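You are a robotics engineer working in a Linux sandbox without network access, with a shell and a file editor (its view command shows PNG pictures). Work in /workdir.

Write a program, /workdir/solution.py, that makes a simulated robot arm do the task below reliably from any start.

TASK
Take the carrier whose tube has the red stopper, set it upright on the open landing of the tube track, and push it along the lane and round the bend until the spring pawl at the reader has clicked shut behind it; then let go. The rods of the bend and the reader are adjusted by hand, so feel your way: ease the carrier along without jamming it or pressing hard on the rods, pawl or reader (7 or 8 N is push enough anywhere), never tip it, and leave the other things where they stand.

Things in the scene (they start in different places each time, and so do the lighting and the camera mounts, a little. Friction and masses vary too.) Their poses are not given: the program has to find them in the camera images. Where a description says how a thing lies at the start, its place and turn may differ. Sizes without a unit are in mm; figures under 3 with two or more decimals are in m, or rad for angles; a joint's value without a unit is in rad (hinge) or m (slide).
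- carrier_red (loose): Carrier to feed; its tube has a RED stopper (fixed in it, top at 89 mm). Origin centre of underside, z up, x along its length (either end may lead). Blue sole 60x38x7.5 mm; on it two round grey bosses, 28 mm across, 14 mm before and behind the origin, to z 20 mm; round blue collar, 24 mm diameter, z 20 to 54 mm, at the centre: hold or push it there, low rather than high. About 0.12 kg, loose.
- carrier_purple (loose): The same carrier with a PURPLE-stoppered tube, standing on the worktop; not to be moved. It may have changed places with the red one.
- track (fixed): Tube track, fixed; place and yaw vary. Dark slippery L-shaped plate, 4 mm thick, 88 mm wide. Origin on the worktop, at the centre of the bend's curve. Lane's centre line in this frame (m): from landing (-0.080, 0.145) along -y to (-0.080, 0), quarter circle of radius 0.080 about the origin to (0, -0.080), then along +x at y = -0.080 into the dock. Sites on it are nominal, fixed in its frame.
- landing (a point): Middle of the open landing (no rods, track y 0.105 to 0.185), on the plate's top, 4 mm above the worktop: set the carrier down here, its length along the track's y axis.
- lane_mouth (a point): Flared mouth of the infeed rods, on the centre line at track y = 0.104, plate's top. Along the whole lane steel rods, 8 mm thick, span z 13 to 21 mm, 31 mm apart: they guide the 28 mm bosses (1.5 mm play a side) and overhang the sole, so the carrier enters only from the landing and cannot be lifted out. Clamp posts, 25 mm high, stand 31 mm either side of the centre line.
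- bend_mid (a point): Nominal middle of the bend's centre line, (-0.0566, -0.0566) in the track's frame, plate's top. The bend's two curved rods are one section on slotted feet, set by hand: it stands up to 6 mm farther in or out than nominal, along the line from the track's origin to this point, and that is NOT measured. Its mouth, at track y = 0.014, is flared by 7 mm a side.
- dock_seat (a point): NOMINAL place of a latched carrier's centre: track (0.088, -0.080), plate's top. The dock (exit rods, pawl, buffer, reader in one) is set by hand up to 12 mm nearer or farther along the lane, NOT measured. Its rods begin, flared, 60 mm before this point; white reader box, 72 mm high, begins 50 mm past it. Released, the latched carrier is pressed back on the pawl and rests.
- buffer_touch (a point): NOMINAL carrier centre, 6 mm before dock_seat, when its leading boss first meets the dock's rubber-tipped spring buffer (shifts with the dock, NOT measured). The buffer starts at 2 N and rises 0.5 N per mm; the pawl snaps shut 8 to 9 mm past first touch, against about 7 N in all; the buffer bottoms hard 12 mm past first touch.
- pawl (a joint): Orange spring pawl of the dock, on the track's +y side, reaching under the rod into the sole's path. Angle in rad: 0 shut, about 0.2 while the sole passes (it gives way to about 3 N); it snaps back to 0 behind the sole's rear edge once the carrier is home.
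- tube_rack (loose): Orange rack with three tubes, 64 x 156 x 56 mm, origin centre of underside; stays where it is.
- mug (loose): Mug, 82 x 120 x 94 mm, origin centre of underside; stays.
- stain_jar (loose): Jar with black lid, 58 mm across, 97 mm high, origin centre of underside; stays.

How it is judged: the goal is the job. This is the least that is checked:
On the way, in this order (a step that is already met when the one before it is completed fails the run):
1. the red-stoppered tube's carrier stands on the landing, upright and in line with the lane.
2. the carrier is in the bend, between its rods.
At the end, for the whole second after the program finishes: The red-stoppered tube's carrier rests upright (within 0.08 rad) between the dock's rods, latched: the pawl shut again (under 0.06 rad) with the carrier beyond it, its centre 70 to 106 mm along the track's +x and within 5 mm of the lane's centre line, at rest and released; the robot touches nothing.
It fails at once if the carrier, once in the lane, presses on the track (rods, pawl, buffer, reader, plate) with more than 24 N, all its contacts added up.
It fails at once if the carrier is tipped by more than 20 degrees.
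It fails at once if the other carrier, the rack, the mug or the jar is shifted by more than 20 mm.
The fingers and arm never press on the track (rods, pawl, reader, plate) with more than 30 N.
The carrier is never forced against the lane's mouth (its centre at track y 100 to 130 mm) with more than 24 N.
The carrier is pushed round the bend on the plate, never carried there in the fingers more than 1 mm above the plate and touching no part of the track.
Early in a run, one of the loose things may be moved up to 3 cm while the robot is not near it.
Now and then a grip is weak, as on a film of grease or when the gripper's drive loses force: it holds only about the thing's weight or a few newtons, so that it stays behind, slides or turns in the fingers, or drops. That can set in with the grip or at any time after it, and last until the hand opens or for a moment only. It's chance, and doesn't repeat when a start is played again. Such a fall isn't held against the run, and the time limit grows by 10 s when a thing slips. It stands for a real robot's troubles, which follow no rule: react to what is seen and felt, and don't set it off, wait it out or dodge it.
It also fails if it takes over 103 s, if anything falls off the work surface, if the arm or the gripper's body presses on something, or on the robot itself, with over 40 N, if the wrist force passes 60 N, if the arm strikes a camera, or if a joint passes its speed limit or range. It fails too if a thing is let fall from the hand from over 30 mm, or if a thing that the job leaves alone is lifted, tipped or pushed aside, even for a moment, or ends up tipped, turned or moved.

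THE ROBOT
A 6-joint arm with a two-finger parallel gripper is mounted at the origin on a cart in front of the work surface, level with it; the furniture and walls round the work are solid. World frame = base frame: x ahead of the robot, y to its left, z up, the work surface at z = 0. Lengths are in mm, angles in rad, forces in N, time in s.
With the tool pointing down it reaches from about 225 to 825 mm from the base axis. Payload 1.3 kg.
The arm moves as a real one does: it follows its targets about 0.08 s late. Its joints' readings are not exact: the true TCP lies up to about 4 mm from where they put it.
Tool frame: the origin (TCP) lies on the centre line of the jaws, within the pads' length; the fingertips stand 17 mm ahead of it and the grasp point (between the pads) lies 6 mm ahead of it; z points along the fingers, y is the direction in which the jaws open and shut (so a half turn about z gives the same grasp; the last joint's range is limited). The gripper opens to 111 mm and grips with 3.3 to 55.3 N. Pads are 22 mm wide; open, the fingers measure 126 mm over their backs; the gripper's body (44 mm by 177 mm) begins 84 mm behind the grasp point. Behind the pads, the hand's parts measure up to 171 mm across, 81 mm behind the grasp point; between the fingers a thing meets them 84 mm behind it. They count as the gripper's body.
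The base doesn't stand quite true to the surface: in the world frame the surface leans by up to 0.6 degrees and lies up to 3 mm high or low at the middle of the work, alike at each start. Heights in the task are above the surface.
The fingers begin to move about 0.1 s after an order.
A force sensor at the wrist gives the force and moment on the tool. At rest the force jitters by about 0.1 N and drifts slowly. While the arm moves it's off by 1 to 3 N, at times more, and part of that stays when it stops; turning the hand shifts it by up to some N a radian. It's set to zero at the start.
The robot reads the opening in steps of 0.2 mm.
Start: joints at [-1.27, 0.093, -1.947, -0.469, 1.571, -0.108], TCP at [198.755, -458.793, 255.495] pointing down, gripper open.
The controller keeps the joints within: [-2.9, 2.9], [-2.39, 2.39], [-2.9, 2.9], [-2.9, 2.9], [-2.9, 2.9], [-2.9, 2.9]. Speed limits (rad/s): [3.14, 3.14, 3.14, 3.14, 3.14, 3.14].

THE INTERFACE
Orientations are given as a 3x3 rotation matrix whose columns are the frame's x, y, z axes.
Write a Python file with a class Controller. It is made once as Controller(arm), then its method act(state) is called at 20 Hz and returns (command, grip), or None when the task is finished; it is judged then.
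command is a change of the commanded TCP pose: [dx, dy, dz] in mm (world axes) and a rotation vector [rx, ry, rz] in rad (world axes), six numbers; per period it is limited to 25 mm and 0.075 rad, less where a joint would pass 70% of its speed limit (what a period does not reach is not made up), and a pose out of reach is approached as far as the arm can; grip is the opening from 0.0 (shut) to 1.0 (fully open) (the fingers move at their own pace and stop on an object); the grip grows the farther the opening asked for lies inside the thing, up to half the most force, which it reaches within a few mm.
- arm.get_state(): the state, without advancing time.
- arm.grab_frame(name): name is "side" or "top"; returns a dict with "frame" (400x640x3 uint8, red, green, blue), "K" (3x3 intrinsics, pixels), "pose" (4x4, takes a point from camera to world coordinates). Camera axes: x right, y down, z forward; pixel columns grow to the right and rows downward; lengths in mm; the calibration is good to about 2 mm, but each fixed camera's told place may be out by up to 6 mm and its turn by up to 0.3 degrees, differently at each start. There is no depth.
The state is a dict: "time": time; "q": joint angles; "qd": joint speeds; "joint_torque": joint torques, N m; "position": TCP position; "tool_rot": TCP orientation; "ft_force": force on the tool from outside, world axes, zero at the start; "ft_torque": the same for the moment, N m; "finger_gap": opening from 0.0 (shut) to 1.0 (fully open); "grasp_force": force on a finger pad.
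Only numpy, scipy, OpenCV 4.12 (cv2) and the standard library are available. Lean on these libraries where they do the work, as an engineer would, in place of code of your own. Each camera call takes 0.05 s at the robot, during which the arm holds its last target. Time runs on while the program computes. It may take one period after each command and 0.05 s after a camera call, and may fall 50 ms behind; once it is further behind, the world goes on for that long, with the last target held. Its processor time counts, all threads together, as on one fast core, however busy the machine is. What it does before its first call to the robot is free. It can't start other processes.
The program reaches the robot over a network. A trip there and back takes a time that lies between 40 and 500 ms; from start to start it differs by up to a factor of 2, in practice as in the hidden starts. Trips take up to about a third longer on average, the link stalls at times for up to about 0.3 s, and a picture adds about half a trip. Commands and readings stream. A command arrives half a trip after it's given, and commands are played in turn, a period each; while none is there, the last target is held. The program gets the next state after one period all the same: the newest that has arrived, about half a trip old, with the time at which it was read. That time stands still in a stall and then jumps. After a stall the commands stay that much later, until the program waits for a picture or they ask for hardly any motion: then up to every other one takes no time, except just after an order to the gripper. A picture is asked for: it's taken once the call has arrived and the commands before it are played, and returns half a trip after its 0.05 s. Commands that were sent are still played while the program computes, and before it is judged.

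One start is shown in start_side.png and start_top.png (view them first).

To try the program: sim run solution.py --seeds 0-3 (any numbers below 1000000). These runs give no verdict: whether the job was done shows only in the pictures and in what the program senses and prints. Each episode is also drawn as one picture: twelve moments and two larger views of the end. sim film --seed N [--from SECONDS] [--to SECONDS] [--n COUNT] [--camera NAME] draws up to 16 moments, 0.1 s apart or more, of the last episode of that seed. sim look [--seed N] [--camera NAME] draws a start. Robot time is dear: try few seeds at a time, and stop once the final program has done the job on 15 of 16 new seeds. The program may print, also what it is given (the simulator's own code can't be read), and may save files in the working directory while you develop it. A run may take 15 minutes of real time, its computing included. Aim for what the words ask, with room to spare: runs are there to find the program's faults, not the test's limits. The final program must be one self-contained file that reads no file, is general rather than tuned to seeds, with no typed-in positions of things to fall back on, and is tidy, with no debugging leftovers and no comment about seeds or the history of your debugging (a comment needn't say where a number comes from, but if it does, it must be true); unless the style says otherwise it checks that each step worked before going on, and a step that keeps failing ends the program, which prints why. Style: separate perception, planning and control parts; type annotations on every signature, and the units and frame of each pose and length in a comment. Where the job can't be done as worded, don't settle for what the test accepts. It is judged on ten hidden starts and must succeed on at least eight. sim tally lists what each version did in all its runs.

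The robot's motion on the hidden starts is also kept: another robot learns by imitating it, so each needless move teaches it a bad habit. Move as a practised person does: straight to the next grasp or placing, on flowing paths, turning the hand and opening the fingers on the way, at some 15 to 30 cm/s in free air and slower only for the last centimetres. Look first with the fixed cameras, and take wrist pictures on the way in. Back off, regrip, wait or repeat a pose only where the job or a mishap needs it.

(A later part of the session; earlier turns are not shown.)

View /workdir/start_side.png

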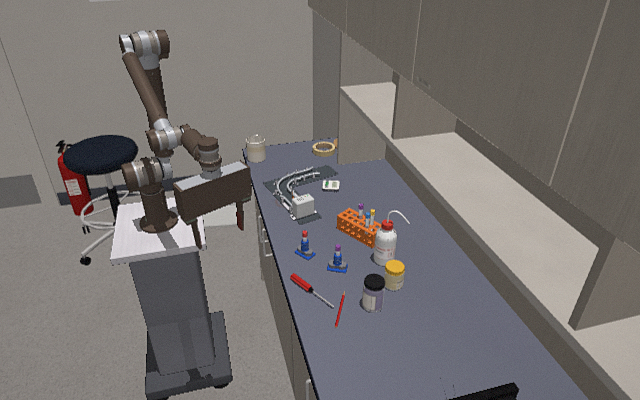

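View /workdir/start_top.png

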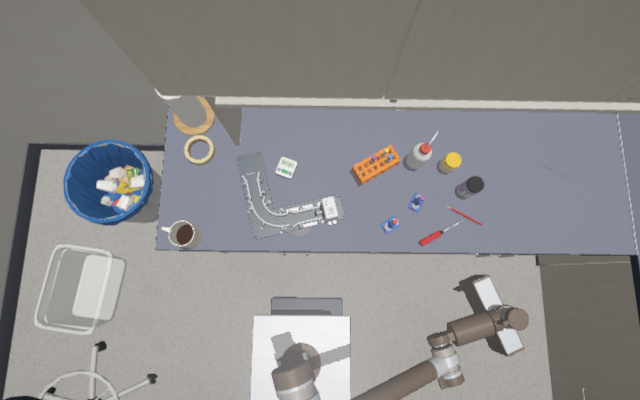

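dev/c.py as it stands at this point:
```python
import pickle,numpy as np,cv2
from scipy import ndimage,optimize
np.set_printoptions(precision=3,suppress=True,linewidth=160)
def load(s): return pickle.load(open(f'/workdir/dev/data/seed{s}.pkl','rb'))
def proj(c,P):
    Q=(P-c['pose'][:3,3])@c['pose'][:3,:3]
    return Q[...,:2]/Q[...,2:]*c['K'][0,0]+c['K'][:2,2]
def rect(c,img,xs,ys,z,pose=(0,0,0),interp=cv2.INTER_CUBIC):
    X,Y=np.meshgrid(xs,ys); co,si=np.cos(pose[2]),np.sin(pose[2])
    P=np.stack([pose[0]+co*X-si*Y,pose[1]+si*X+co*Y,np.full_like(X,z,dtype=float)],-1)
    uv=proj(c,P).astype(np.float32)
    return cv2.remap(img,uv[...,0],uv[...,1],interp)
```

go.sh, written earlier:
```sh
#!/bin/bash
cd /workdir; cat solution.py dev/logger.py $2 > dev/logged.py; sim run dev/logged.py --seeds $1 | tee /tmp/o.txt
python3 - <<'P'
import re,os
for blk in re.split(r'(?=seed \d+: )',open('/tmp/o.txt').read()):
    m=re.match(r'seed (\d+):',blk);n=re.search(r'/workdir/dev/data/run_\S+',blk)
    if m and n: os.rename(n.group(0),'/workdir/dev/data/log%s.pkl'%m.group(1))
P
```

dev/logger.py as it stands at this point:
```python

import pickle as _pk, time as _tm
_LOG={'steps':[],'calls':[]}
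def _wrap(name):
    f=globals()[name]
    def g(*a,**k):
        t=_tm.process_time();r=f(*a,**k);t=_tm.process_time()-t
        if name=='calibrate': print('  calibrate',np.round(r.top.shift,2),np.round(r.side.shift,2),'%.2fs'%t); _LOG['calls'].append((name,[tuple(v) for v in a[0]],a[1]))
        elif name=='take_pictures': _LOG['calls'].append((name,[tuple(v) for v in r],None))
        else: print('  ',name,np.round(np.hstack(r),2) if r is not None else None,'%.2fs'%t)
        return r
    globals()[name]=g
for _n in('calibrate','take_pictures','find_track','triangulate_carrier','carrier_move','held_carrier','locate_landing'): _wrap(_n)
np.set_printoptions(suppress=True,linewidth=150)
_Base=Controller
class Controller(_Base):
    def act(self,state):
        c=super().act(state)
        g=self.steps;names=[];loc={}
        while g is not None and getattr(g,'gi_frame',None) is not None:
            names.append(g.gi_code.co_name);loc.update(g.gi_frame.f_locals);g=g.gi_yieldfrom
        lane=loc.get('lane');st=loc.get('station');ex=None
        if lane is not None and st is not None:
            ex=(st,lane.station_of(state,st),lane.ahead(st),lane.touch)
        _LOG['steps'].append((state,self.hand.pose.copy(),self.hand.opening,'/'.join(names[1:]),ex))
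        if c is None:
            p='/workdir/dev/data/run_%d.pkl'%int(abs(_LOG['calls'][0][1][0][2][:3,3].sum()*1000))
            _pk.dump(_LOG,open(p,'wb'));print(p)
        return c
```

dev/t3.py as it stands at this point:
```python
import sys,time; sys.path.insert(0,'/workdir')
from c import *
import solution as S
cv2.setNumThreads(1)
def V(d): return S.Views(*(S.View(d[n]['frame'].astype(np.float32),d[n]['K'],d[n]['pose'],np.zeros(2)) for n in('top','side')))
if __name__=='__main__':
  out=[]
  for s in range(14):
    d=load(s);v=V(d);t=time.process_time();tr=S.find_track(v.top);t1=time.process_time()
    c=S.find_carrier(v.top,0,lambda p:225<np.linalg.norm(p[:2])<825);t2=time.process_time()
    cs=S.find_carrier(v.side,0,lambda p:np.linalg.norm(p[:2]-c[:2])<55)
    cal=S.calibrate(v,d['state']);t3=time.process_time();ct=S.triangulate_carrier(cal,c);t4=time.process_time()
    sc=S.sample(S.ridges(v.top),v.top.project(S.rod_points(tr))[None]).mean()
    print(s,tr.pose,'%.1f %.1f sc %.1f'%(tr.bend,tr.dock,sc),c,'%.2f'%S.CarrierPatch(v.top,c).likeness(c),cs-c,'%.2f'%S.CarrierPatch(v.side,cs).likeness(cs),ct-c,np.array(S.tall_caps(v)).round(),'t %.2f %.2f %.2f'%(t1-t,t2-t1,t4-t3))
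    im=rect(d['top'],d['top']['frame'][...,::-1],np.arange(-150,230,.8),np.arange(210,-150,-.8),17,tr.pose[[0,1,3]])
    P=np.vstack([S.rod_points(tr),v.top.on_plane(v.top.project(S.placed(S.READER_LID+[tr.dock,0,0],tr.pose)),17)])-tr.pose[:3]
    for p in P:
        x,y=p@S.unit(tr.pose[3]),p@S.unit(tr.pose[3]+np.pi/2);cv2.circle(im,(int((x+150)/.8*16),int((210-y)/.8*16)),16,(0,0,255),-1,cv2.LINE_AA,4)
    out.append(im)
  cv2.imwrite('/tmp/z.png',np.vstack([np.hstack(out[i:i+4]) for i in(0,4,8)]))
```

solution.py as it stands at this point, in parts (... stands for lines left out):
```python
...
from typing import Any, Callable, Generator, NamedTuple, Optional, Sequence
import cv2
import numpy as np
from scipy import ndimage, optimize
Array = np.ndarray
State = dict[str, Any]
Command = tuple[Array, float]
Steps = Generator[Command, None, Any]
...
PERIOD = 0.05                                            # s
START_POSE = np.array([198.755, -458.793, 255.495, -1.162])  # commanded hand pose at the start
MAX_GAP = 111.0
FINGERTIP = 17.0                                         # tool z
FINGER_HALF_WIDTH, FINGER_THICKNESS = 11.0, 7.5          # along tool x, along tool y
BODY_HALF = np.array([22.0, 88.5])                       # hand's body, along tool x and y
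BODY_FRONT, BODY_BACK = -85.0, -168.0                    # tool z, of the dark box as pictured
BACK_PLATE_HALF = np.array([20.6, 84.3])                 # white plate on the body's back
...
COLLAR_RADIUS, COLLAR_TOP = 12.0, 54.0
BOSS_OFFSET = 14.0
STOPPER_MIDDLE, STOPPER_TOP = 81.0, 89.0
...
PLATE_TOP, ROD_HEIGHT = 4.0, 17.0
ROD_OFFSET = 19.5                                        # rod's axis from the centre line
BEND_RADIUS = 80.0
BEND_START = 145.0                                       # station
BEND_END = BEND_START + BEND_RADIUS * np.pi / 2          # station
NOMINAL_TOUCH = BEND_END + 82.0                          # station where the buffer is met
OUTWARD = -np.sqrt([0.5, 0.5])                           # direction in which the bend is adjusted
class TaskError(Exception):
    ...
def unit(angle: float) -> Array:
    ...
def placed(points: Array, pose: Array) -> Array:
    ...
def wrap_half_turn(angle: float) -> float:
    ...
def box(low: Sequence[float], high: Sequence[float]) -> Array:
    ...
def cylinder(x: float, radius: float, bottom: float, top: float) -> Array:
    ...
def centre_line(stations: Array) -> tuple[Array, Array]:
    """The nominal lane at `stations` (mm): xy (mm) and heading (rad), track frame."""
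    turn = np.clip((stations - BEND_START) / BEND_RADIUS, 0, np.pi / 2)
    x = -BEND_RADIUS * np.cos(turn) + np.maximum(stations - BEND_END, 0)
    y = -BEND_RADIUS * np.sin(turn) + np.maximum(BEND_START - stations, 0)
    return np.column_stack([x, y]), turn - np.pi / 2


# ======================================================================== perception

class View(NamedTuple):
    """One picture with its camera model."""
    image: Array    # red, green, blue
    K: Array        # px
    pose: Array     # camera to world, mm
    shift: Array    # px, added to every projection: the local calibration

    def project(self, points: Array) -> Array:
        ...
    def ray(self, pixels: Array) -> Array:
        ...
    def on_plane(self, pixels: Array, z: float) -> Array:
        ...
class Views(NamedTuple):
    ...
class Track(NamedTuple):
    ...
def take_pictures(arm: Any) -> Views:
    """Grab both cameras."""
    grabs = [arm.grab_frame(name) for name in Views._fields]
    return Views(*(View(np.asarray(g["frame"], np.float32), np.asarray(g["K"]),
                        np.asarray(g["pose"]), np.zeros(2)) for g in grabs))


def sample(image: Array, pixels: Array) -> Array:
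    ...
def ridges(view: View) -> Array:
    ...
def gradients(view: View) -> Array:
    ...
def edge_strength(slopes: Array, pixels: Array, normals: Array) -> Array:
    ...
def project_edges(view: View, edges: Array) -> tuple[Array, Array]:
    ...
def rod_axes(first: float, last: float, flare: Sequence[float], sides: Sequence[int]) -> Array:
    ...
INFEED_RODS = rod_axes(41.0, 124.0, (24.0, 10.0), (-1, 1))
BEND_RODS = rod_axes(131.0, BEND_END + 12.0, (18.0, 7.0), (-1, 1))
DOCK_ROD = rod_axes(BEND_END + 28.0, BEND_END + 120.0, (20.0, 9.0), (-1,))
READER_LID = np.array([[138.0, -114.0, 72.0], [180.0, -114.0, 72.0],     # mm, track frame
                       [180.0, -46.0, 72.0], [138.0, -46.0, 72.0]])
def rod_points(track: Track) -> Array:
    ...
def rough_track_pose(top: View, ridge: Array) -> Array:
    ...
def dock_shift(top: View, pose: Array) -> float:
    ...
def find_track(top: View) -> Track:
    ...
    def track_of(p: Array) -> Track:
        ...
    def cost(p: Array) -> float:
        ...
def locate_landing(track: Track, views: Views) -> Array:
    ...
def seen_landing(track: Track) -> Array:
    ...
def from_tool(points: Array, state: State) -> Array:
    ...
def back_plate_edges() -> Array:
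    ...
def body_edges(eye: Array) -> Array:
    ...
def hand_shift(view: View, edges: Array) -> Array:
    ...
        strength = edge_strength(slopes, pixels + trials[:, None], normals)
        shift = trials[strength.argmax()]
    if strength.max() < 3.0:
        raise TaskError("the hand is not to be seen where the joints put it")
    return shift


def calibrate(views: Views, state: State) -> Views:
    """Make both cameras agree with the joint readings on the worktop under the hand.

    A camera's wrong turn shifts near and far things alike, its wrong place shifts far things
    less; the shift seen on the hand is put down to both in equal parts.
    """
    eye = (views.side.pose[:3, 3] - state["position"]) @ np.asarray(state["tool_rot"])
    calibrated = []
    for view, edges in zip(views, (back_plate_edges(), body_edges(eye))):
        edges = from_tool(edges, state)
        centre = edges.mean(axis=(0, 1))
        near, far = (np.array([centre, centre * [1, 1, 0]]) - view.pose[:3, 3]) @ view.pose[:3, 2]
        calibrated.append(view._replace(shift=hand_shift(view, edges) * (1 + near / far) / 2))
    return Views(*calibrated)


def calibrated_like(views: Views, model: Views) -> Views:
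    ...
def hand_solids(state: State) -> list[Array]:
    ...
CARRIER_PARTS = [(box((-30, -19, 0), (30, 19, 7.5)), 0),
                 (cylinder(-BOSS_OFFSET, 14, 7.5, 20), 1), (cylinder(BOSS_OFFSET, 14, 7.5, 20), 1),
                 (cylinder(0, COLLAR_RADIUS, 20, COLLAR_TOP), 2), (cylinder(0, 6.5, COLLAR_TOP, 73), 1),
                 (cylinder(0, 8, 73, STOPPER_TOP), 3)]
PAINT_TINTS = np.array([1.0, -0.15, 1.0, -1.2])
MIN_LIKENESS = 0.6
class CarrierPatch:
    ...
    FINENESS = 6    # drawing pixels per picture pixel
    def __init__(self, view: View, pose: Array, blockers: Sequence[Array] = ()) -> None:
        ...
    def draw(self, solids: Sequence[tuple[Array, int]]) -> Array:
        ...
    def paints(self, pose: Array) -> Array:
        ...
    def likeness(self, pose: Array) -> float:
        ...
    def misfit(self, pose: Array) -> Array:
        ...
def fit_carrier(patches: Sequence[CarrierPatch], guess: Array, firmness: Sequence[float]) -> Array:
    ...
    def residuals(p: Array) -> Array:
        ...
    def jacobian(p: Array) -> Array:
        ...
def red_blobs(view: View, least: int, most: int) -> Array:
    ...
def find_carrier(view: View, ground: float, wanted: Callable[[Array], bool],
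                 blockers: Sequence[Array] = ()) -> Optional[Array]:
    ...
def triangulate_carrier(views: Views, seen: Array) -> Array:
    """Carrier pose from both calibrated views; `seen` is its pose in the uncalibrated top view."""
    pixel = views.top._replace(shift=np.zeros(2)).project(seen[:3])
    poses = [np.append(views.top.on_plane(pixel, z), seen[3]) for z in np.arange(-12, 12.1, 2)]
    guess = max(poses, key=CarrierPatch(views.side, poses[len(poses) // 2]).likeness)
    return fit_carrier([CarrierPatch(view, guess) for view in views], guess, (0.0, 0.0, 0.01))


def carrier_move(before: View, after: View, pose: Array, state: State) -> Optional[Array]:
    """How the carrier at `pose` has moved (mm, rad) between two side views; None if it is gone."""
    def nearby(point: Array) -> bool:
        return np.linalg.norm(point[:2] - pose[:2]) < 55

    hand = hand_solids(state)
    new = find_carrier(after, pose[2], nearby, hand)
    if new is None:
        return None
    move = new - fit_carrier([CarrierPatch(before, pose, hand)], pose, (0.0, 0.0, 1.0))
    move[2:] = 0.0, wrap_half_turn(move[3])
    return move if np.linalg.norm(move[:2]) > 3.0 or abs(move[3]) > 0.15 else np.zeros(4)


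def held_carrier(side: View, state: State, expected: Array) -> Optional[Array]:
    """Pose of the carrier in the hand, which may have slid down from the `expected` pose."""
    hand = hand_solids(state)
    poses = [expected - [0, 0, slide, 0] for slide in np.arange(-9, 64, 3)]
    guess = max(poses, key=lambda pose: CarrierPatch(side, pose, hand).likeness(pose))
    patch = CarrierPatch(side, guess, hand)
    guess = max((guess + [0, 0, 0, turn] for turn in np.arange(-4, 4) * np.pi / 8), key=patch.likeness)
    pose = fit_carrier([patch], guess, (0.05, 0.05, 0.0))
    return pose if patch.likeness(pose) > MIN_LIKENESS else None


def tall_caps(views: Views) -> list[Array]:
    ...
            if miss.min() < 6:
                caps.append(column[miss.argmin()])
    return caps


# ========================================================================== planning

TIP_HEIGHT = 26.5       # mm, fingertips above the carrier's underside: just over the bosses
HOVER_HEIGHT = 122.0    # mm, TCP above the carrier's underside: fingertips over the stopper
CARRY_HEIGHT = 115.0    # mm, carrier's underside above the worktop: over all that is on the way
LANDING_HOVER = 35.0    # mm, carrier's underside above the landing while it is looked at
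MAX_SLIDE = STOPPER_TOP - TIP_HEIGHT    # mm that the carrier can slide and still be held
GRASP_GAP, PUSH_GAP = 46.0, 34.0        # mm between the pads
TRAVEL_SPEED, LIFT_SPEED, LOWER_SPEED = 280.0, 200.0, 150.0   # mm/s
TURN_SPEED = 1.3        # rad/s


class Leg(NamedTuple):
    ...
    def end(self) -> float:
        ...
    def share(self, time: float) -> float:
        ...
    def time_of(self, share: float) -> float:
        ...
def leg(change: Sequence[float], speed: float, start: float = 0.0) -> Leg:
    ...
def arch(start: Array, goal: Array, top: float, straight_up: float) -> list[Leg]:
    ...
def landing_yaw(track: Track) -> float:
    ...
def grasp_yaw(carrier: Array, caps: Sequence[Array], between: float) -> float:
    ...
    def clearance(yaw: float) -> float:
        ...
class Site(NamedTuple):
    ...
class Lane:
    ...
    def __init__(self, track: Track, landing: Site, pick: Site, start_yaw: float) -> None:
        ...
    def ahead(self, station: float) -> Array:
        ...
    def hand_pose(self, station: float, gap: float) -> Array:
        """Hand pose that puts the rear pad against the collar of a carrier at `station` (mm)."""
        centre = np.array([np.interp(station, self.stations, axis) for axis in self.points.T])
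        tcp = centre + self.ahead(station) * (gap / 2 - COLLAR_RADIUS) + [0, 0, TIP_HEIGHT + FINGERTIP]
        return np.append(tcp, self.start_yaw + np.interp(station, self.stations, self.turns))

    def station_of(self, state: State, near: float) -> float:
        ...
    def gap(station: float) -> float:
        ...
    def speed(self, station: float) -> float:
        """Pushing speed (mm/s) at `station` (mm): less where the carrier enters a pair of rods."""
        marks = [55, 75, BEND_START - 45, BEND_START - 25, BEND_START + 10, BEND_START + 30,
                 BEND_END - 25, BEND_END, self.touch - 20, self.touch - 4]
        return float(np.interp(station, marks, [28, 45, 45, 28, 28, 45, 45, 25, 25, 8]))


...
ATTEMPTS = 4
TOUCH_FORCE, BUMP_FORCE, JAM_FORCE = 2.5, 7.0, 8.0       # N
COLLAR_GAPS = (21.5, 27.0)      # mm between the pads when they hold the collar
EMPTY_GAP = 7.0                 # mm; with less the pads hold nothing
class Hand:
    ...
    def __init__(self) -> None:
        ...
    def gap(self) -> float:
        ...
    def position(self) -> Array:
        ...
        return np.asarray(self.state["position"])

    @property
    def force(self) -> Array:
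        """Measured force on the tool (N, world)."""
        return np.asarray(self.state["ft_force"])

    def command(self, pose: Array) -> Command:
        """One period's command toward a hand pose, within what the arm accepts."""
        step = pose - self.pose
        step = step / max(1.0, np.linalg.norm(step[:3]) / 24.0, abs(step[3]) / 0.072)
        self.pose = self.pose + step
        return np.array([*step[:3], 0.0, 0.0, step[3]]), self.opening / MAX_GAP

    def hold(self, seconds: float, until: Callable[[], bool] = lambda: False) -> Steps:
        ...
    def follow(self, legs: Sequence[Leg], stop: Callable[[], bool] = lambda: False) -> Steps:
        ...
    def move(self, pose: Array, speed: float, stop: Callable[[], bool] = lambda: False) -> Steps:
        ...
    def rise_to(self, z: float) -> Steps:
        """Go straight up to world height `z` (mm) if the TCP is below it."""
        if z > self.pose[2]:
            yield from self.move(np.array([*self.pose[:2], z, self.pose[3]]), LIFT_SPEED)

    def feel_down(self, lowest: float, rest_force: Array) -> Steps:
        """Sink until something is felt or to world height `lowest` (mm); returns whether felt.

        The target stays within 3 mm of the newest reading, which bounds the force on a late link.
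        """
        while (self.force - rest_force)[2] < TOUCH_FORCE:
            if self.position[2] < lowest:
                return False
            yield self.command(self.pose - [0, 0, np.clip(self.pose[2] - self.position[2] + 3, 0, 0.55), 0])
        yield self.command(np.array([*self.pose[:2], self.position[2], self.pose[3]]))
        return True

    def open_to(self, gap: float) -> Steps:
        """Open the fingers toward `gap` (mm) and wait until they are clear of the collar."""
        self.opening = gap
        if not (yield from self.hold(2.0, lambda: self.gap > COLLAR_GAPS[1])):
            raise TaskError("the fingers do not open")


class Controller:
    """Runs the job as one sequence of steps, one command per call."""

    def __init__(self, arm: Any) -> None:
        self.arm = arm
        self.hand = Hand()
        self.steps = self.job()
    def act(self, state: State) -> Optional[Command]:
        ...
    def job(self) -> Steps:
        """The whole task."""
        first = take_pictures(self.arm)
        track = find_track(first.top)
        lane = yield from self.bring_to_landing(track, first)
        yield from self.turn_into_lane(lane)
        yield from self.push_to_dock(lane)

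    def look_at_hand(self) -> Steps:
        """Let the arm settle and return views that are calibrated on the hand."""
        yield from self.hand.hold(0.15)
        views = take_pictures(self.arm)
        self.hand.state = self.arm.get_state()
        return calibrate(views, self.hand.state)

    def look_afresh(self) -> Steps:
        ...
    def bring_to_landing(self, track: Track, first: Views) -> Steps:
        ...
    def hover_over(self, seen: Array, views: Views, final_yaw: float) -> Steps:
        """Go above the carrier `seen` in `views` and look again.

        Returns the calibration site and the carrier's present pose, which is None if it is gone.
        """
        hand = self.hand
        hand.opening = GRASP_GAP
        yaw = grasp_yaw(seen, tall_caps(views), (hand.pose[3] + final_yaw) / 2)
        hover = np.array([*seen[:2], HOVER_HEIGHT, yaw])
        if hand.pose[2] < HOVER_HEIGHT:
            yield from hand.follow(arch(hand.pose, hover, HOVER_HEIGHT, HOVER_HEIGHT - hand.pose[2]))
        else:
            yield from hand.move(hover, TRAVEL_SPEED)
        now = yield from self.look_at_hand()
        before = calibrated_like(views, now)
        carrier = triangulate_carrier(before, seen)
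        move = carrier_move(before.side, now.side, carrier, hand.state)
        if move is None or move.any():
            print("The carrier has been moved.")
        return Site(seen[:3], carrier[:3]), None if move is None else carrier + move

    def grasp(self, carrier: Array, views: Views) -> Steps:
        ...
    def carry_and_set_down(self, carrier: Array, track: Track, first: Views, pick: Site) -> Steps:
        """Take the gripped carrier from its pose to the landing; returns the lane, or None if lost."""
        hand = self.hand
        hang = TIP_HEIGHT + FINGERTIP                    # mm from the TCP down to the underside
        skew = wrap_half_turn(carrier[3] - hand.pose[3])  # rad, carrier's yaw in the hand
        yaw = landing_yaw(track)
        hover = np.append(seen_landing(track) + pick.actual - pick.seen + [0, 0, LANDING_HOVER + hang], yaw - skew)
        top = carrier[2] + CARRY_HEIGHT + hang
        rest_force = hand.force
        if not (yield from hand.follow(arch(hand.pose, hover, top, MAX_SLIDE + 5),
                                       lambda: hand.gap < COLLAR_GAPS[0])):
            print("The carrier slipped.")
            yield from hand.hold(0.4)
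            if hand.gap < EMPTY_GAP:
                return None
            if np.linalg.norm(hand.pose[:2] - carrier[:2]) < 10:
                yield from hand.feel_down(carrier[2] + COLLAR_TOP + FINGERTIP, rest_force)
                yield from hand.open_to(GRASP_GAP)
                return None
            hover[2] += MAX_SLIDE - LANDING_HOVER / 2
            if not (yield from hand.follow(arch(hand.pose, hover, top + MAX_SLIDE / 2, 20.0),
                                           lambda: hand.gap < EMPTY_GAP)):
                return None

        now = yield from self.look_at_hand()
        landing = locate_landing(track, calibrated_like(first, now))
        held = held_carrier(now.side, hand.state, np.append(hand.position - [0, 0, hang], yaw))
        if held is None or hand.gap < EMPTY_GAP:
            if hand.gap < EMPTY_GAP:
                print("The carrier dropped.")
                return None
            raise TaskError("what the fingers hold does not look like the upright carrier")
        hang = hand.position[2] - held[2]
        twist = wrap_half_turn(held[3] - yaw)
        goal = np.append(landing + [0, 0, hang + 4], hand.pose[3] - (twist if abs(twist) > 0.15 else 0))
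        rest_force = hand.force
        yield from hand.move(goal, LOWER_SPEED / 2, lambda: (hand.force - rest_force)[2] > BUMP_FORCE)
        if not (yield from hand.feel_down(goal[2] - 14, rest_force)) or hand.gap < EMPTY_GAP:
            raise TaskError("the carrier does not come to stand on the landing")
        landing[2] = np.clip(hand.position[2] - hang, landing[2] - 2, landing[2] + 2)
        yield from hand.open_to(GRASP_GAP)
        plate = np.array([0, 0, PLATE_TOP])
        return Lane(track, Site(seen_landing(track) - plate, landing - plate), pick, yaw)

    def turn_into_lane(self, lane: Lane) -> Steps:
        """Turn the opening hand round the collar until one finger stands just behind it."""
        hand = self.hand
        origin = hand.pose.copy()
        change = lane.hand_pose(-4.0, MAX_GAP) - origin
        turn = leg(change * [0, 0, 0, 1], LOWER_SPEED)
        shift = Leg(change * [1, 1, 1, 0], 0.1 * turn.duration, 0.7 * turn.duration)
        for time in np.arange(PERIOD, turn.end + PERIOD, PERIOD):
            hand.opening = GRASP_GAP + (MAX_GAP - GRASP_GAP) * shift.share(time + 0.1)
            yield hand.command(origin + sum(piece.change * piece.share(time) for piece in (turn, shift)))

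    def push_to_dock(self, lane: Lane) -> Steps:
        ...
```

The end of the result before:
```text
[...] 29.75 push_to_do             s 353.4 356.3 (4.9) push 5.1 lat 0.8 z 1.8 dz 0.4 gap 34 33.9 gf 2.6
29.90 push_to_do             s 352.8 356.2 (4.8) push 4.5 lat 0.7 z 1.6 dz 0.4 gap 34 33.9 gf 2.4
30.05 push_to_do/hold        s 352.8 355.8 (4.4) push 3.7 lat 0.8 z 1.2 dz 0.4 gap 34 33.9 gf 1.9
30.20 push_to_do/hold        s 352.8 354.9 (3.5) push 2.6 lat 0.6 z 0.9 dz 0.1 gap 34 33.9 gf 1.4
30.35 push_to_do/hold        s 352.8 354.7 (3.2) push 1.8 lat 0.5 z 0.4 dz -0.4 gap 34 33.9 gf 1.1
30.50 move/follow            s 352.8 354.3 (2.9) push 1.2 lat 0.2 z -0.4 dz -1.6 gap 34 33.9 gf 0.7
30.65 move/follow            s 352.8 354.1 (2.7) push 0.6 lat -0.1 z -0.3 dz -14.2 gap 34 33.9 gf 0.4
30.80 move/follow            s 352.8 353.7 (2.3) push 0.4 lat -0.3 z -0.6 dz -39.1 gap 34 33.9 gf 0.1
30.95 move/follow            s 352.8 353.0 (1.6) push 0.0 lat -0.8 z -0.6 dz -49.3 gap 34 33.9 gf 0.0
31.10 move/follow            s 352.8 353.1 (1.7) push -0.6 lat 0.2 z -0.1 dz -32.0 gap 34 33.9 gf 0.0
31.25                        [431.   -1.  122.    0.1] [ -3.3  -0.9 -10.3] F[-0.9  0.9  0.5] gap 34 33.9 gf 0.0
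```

```bash
cd /workdir; python3 - <<'E'
s=open('solution.py').read()
def rep(a,b):
    global s
    assert s.count(a)==1,(s.count(a),a)
    s=s.replace(a,b)
# each picture carries the arm's reading at its own time
rep('''    shift: Array    # px, added to every projection: the local calibration
''','''    shift: Array    # px, added to every projection: the local calibration
    state: State    # the arm's readings when the picture was taken
''')
rep('''    grabs = [arm.grab_frame(name) for name in Views._fields]
    return Views(*(View(np.asarray(g["frame"], np.float32), np.asarray(g["K"]),
                        np.asarray(g["pose"]), np.zeros(2)) for g in grabs))
''','''    grabs = [(arm.grab_frame(name), arm.get_state()) for name in Views._fields]
    return Views(*(View(np.asarray(grab["frame"], np.float32), np.asarray(grab["K"]),
                        np.asarray(grab["pose"]), np.zeros(2), state) for grab, state in grabs))
''')
rep("def calibrate(views: Views, state: State) -> Views:","def calibrate(views: Views) -> Views:")
rep('''    eye = (views.side.pose''','''    state = views.side.state
    eye = (views.side.pose''')
rep("edges = from_tool(edges, state)","edges = from_tool(edges, view.state)")
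rep("def carrier_move(before: View, after: View, pose: Array, state: State)","def carrier_move(before: View, after: View, pose: Array)")
rep('''    hand = hand_solids(state)
    new =''','''    hand = hand_solids(after.state)
    new =''')
rep("def held_carrier(side: View, state: State, expected: Array)","def held_carrier(side: View, expected: Array)")
rep('''    hand = hand_solids(state)
    poses''','''    hand = hand_solids(side.state)
    poses''')
rep('''        self.hand.state = self.arm.get_state()
        return calibrate(views, self.hand.state)''','''        self.hand.state = views.side.state
        return calibrate(views)''')
rep("now.side, carrier, hand.state)","now.side, carrier)")
rep("held_carrier(now.side, hand.state, ","held_carrier(now.side, ")
rep("TIP_HEIGHT = 26.5 ","TIP_HEIGHT = 25.5 ")
rep("* 280 /","* 300 /")
rep('''        The target stays within 3 mm of the newest reading, which bounds the force on a late link.
''','''        The target only creeps once it is well ahead of the newest reading, which bounds the
        force when the link is late.
''')
rep('''            yield self.command(self.pose - [0, 0, np.clip(self.pose[2] - self.position[2] + 3, 0, 0.55), 0])
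''','''            lead = self.position[2] - self.pose[2]
            yield self.command(self.pose - [0, 0, np.clip(3.5 - lead, 0.1, 0.6), 0])
''')
rep('''    def command(self, pose''','''    @property
    def push(self) -> float:
        """Force (N) on the one pad that pushes; the gripper reports the mean of its two pads."""
        return 2 * self.state["grasp_force"]

    def command(self, pose''')
rep('''        yield from self.turn_into_lane(lane)
        yield from self.push_to_dock(lane)
''','''        yield from Pusher(self.hand, lane).feed()
        print("The carrier is latched.")
''')
rep('''        tcp = centre + self.ahead(station) * (gap / 2 - COLLAR_RADIUS) + [0, 0, TIP_HEIGHT + FINGERTIP]
''','''        height = TIP_HEIGHT + FINGERTIP + np.interp(station, [-4, 8], [SAG, 0])
        tcp = centre + self.ahead(station) * (gap / 2 - COLLAR_RADIUS) + [0, 0, height]
''')
rep('''MAX_SLIDE =''','''SAG = 6.0               # mm that the TCP may dip as the arm's joints reverse
MAX_SLIDE =''')
rep("self.touch - 20, self.touch - 4]","self.touch - 22, self.touch - 7]")
s=s[:s.index("    def turn_into_lane")].rstrip()+"\n"
pusher='''class Pusher:
    """Pushes the carrier from the landing into the dock with the inside of one finger."""
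    START = -4.0            # mm, station of the pad before it meets the collar
    TOUCH_WINDOW = 10.0     # mm either side of where the buffer is expected
    LATCH_DEPTH = 10.2      # mm past first touch: the pawl's 8 to 9, and the give of arm and carrier
    HELD_DEPTH = 4.5        # mm past first touch; only the pawl keeps the carrier deeper than this
    LATCH_FORCE = 9.5       # N, at most

    def __init__(self, hand: Hand, lane: Lane) -> None:
        self.hand, self.lane = hand, lane
        self.station = self.START        # mm, commanded
        self.trim = np.zeros(4)          # added to the hand's pose to ease a jam or a rub
        self.rest_force = hand.force     # N, world

    @property
    def reached(self) -> float:
        """Measured station (mm) of the pushing pad."""
        return self.lane.station_of(self.hand.state, self.station)

    def advance(self, speed: float) -> Command:
        """One period's command along the lane at `speed` (mm/s)."""
        self.station += speed * PERIOD
        self.hand.opening = self.lane.gap(self.station)
        return self.hand.command(self.lane.hand_pose(self.station, self.hand.opening) + self.trim)

    def feed(self) -> Steps:
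        """From the carrier set down on the landing to the hand lifted off the latched carrier."""
        yield from self.turn_into_lane()
        touch = yield from self.push_to_buffer()
        for attempt in range(ATTEMPTS):
            yield from self.press_home(touch + self.LATCH_DEPTH + attempt, self.LATCH_FORCE + attempt / 2)
            if (yield from self.ease_off(touch)) > touch + self.HELD_DEPTH:
                yield from self.let_go(touch + self.HELD_DEPTH - 2)
                return
            print("The pawl has not caught the carrier.")
        yield from self.let_go(touch - 5)
        raise TaskError(f"the pawl did not shut in {ATTEMPTS} attempts")

    def turn_into_lane(self) -> Steps:
        """Turn the opening hand round the collar until one finger stands just behind it."""
        hand = self.hand
        origin = hand.pose.copy()
        change = self.lane.hand_pose(self.station, MAX_GAP) - origin
        turn = leg(change * [0, 0, 0, 1], LOWER_SPEED)
        duration = max(turn.duration, 1.4)               # s
        shift = Leg(change * [1, 1, 0, 0], 0.1 * duration, 0.7 * duration)
        legs = (turn, shift, Leg(change * [0, 0, 1, 0], 0.0, 0.3 * duration))
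        for time in np.arange(PERIOD, duration + PERIOD, PERIOD):
            hand.opening = GRASP_GAP + (MAX_GAP - GRASP_GAP) * shift.share(time + 0.1)
            yield hand.command(origin + sum(piece.change * piece.share(time) for piece in legs))

    def push_to_buffer(self) -> Steps:
        """Push along the lane until the buffer is felt; returns that station (mm)."""
        hand, lane = self.hand, self.lane
        self.rest_force = hand.force
        speed, jams, drags = 0.0, 0, []
        while True:
            reached, felt = self.reached, hand.force - self.rest_force
            if reached < lane.touch - self.TOUCH_WINDOW:
                drags = drags[-14:] + [hand.push]
            elif hand.push > np.median(drags) + 1.3:
                return reached
            elif reached > lane.touch + self.TOUCH_WINDOW:
                raise TaskError("the buffer is not to be felt in the dock")
            load = max(hand.push, np.linalg.norm(felt[:2]) - 2)      # N; the wrist is noisy in motion
            if load > JAM_FORCE or felt[2] > 2 * JAM_FORCE:
                jams, speed = jams + 1, 0.0
                if jams == ATTEMPTS:
                    raise TaskError("the carrier keeps jamming in the lane")
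                yield from self.unjam(reached, felt)
                continue
            if felt[2] > 3.5 + hand.push / 2:            # a fingertip rubs on a boss
                self.trim[2] = min(self.trim[2] + 0.2, 8.0)
            limit = np.interp(load, [3.0, 6.0], [lane.speed(self.station), 5.0])
            lag_limit = np.interp(self.station - reached, [16.0, 24.0], [limit, 2.0])
            speed = min(speed + 6, lag_limit)
            yield self.advance(speed)

    def unjam(self, reached: float, felt: Array) -> Steps:
        """Draw back from station `reached` (mm) and give way sideways to the force `felt` (N)."""
        print("The carrier jams; easing off.")
        across = np.cross([0, 0, 1], self.lane.ahead(self.station))
        self.trim[:3] += 2.0 * np.sign(felt @ across) * across
        while self.station > reached - 6:
            yield self.advance(-40.0)
        yield from self.hand.hold(0.8, lambda: self.hand.push < 1)

    def press_home(self, station: float, most: float) -> Steps:
        """Press against the buffer as far as `station` (mm), with at most `most` (N)."""
        while self.reached < station and self.hand.push < most:
            if self.station > station + 15:
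                raise TaskError("the hand is held back in the dock")
            yield self.advance(np.interp(station - self.reached, [3.0, 7.0], [3.5, 8.0]))
        yield from self.hand.hold(0.15)

    def ease_off(self, touch: float) -> Steps:
        """Draw back until the carrier stops following; returns the station (mm) where it stays.

        `touch` (mm) is the station at which the buffer is first met.
        """
        while self.hand.push > 1.0 and self.reached > touch:
            yield self.advance(-14.0 if self.station > touch + 1 else -2.0)
        return self.reached

    def let_go(self, station: float) -> Steps:
        """Open the fingers about the carrier, with the pad drawn back to `station` (mm), and rise."""
        hand = self.hand
        hand.opening = GRASP_GAP
        aside = self.lane.hand_pose(station, PUSH_GAP) + self.trim - hand.pose
        yield from hand.follow([leg(aside, LOWER_SPEED),
                                leg([0, 0, HOVER_HEIGHT - hand.pose[2], 0], LOWER_SPEED, 0.15)])
        if not (yield from hand.hold(1.0, lambda: hand.position[2] > HOVER_HEIGHT - 5 and hand.push < 0.5)):
            raise TaskError("the hand does not come clear of the carrier")


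class Controller:'''
rep("class Controller:",pusher)
open('solution.py','w').write(s)
l=open('dev/logger.py').read()
l=l.replace("_LOG['calls'].append((name,[tuple(v) for v in a[0]],a[1]))","pass")
l=l.replace("lane=loc.get('lane');st=loc.get('station');ex=None","""ps=None;g=self.steps
        while g is not None and getattr(g,'gi_frame',None) is not None:
            if isinstance(g.gi_frame.f_locals.get('self'),Pusher): ps=g.gi_frame.f_locals['self']
            g=g.gi_yieldfrom
        lane=ps and ps.lane;st=ps and ps.station;ex=None""")
open('dev/logger.py','w').write(l)
t=open('dev/t3.py').read().replace("np.zeros(2)) for n","np.zeros(2),d['state']) for n");open('dev/t3.py','w').write(t)
E
cat > dev/summ.py <<'E'
import sys
from c import *
ims=[]
for sd in sys.argv[1:]:
    L=pickle.load(open(f'data/log{sd}.pkl','rb'))['steps']
    def sel(k): return [x for x in L if k in x[3]]
    pb,ph,eo=sel('push_to_buffer'),sel('press_home'),sel('ease_off')
    if not eo: print(sd,'incomplete',L[-2][3]);continue
    t=ph[0][4][1];P=lambda x:2*x[0]['grasp_force'];lg=sel('let_go')
    lane=[x for x in pb if x[4][1]<t-8];m=max(lane,key=P)
    dz=[x[0]['position'][2]-x[1][2] for x in pb[8:]]
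    tz=[x[0]['position'][2]-x[1][2] for x in sel('turn_into')]
    fd=sel('feel_down');sd_f=max(x[0]['ft_force'][2] for x in fd+sel('open_to')+sel('turn_into'))-fd[0][0]['ft_force'][2]
    print(sd,'T %.1f touch err %.1f maxdepth %.1f peak %.1f rest %.1f | lane max %.1f at %.0f | dz %.1f %.1f turn dz %.1f | feel %d steps F %.1f | Fz dock %.1f lat %.1f'%(L[-1][0]['time'],t-ph[0][4][3],max(x[4][1] for x in ph+eo)-t,max(map(P,ph+eo)),lg[0][4][1]-t,P(m),m[4][1],min(dz),max(dz),min(tz),len(fd),sd_f,max(x[0]['ft_force'][2] for x in ph),max(abs(np.cross(x[4][2],x[0]['ft_force'])[2]) for x in ph)))
    im=np.full((230,960,3),255,np.uint8)
    for k in range(0,11,2): cv2.line(im,(0,220-20*k),(960,220-20*k),(220,220,220))
    for k in range(-2,15,2): cv2.line(im,(620+k*24,0),(620+k*24,230),(220,220,220) if k%10 else (150,150,150))
    pl=lambda pts,c:cv2.polylines(im,[np.array(pts).astype(np.int32)],False,c,1,cv2.LINE_AA)
    pl([(x[4][1]*1.5+10,220-20*P(x)) for x in pb],(200,0,0));pl([(x[4][1]*1.5+10,120-20*x[0]['ft_force'][2]) for x in pb],(0,150,0))
    pl([(620+(x[4][1]-t)*24,220-20*P(x)) for x in pb[-8:]+ph],(200,0,0));pl([(620+(x[4][1]-t)*24,220-20*P(x)) for x in ph[-1:]+eo+lg[:8]],(0,0,200))
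    cv2.putText(im,sd,(5,20),0,.6,(0,0,0));ims.append(im)
if len(ims)%2: ims.append(ims[0]*0)
cv2.imwrite('/tmp/z.png',np.vstack([np.hstack(ims[i:i+2]) for i in range(0,len(ims),2)]))
E
dev/go.sh 0,5,7,9 || true
```

```text
seed 0: ran (36.07 s, 0.45 s of it while the program computed)
  peaks (forces smoothed over 0.04 s; joint_speed as a share of its limit): {'wrist_N': 8.91, 'joint_speed': 0.42}
  printed:
       find_track [543.71  80.13   0.     5.07   5.38  12.5 ] 0.58s
      calibrate [ 0.27 -1.34] [-0.19 -0.43] 0.15s
       triangulate_carrier [ 419.79 -121.72   -4.86    1.24] 0.14s
       carrier_move [0. 0. 0. 0.] 0.12s
      calibrate [ 0.46 -2.01] [-0.1  -0.63] 0.07s
       locate_landing [644.72 207.57   2.  ] 0.04s
       held_carrier [644.84 207.1   34.04   0.41] 0.14s
    The pawl has not caught the carrier.
    The carrier is latched.
    /workdir/dev/data/run_1598924.pkl
seed 5: ran (30.36 s, 0.28 s of it while the program computed)
  peaks (forces smoothed over 0.04 s; joint_speed as a share of its limit): {'wrist_N': 9.64, 'joint_speed': 0.42}
  printed:
       find_track [516.76  13.38   0.     4.89  -5.15  -3.25] 0.35s
      calibrate [-0.49  0.58] [-0.95 -1.57] 0.10s
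       triangulate_carrier [ 475.18 -333.45   -5.27    1.46] 0.13s
       carrier_move [0. 0. 0. 0.] 0.17s
      calibrate [ 0.55 -0.09] [-0.82 -1.99] 0.06s
       locate_landing [645.63 120.37   1.  ] 0.03s
       held_carrier [645.45 117.04  30.19   0.14] 0.12s
    The carrier is latched.
    /workdir/dev/data/run_1584700.pkl
seed 7: ran (31.01 s, 0.23 s of it while the program computed)
  peaks (forces smoothed over 0.04 s; joint_speed as a share of its limit): {'wrist_N': 9.54, 'joint_speed': 0.42}
  printed:
       find_track [514.86 136.64   0.     4.87  -2.32  11.75] 0.36s
      calibrate [ 0.31 -0.49] [-1.24 -1.48] 0.07s
       triangulate_carrier [ 485.03 -337.33   -7.59    0.04] 0.12s
       carrier_move [0. 0. 0. 0.] 0.13s
      calibrate [-0.27 -0.68] [-1.17 -0.88] 0.05s
       locate_landing [642.85 238.05   3.25] 0.03s
       held_carrier [642.75 238.79  31.92   0.13] 0.10s
    The carrier is latched.
    /workdir/dev/data/run_1590571.pkl
seed 9: ran (30.15 s, 0.28 s of it while the program computed)
  peaks (forces smoothed over 0.04 s; joint_speed as a share of its limit): {'wrist_N': 9.5, 'joint_speed': 0.42}
  printed:
       find_track [535.17 113.66   0.     5.09   4.92  -2.75] 0.40s
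      calibrate [-0.36 -2.37] [-1.82 -1.15] 0.08s
       triangulate_carrier [ 494.7  -235.09   -4.85    2.03] 0.07s
       carrier_move [18.48  8.31  0.   -0.01] 0.09s
    The carrier has been moved.
      calibrate [-0.09 -2.83] [-1.85 -1.17] 0.05s
       locate_landing [629.53 240.28   4.  ] 0.02s
       held_carrier [629.96 238.99  34.65   0.43] 0.08s
    The carrier is latched.
    /workdir/dev/data/run_1574740.pkl
seed 0 drawn, picture: /workdir/pics/film_20_0.png
seed 5 drawn, picture: /workdir/pics/film_20_5.png
seed 7 drawn, picture: /workdir/pics/film_20_7.png
seed 9 drawn, picture: /workdir/pics/film_20_9.png
4 run
```

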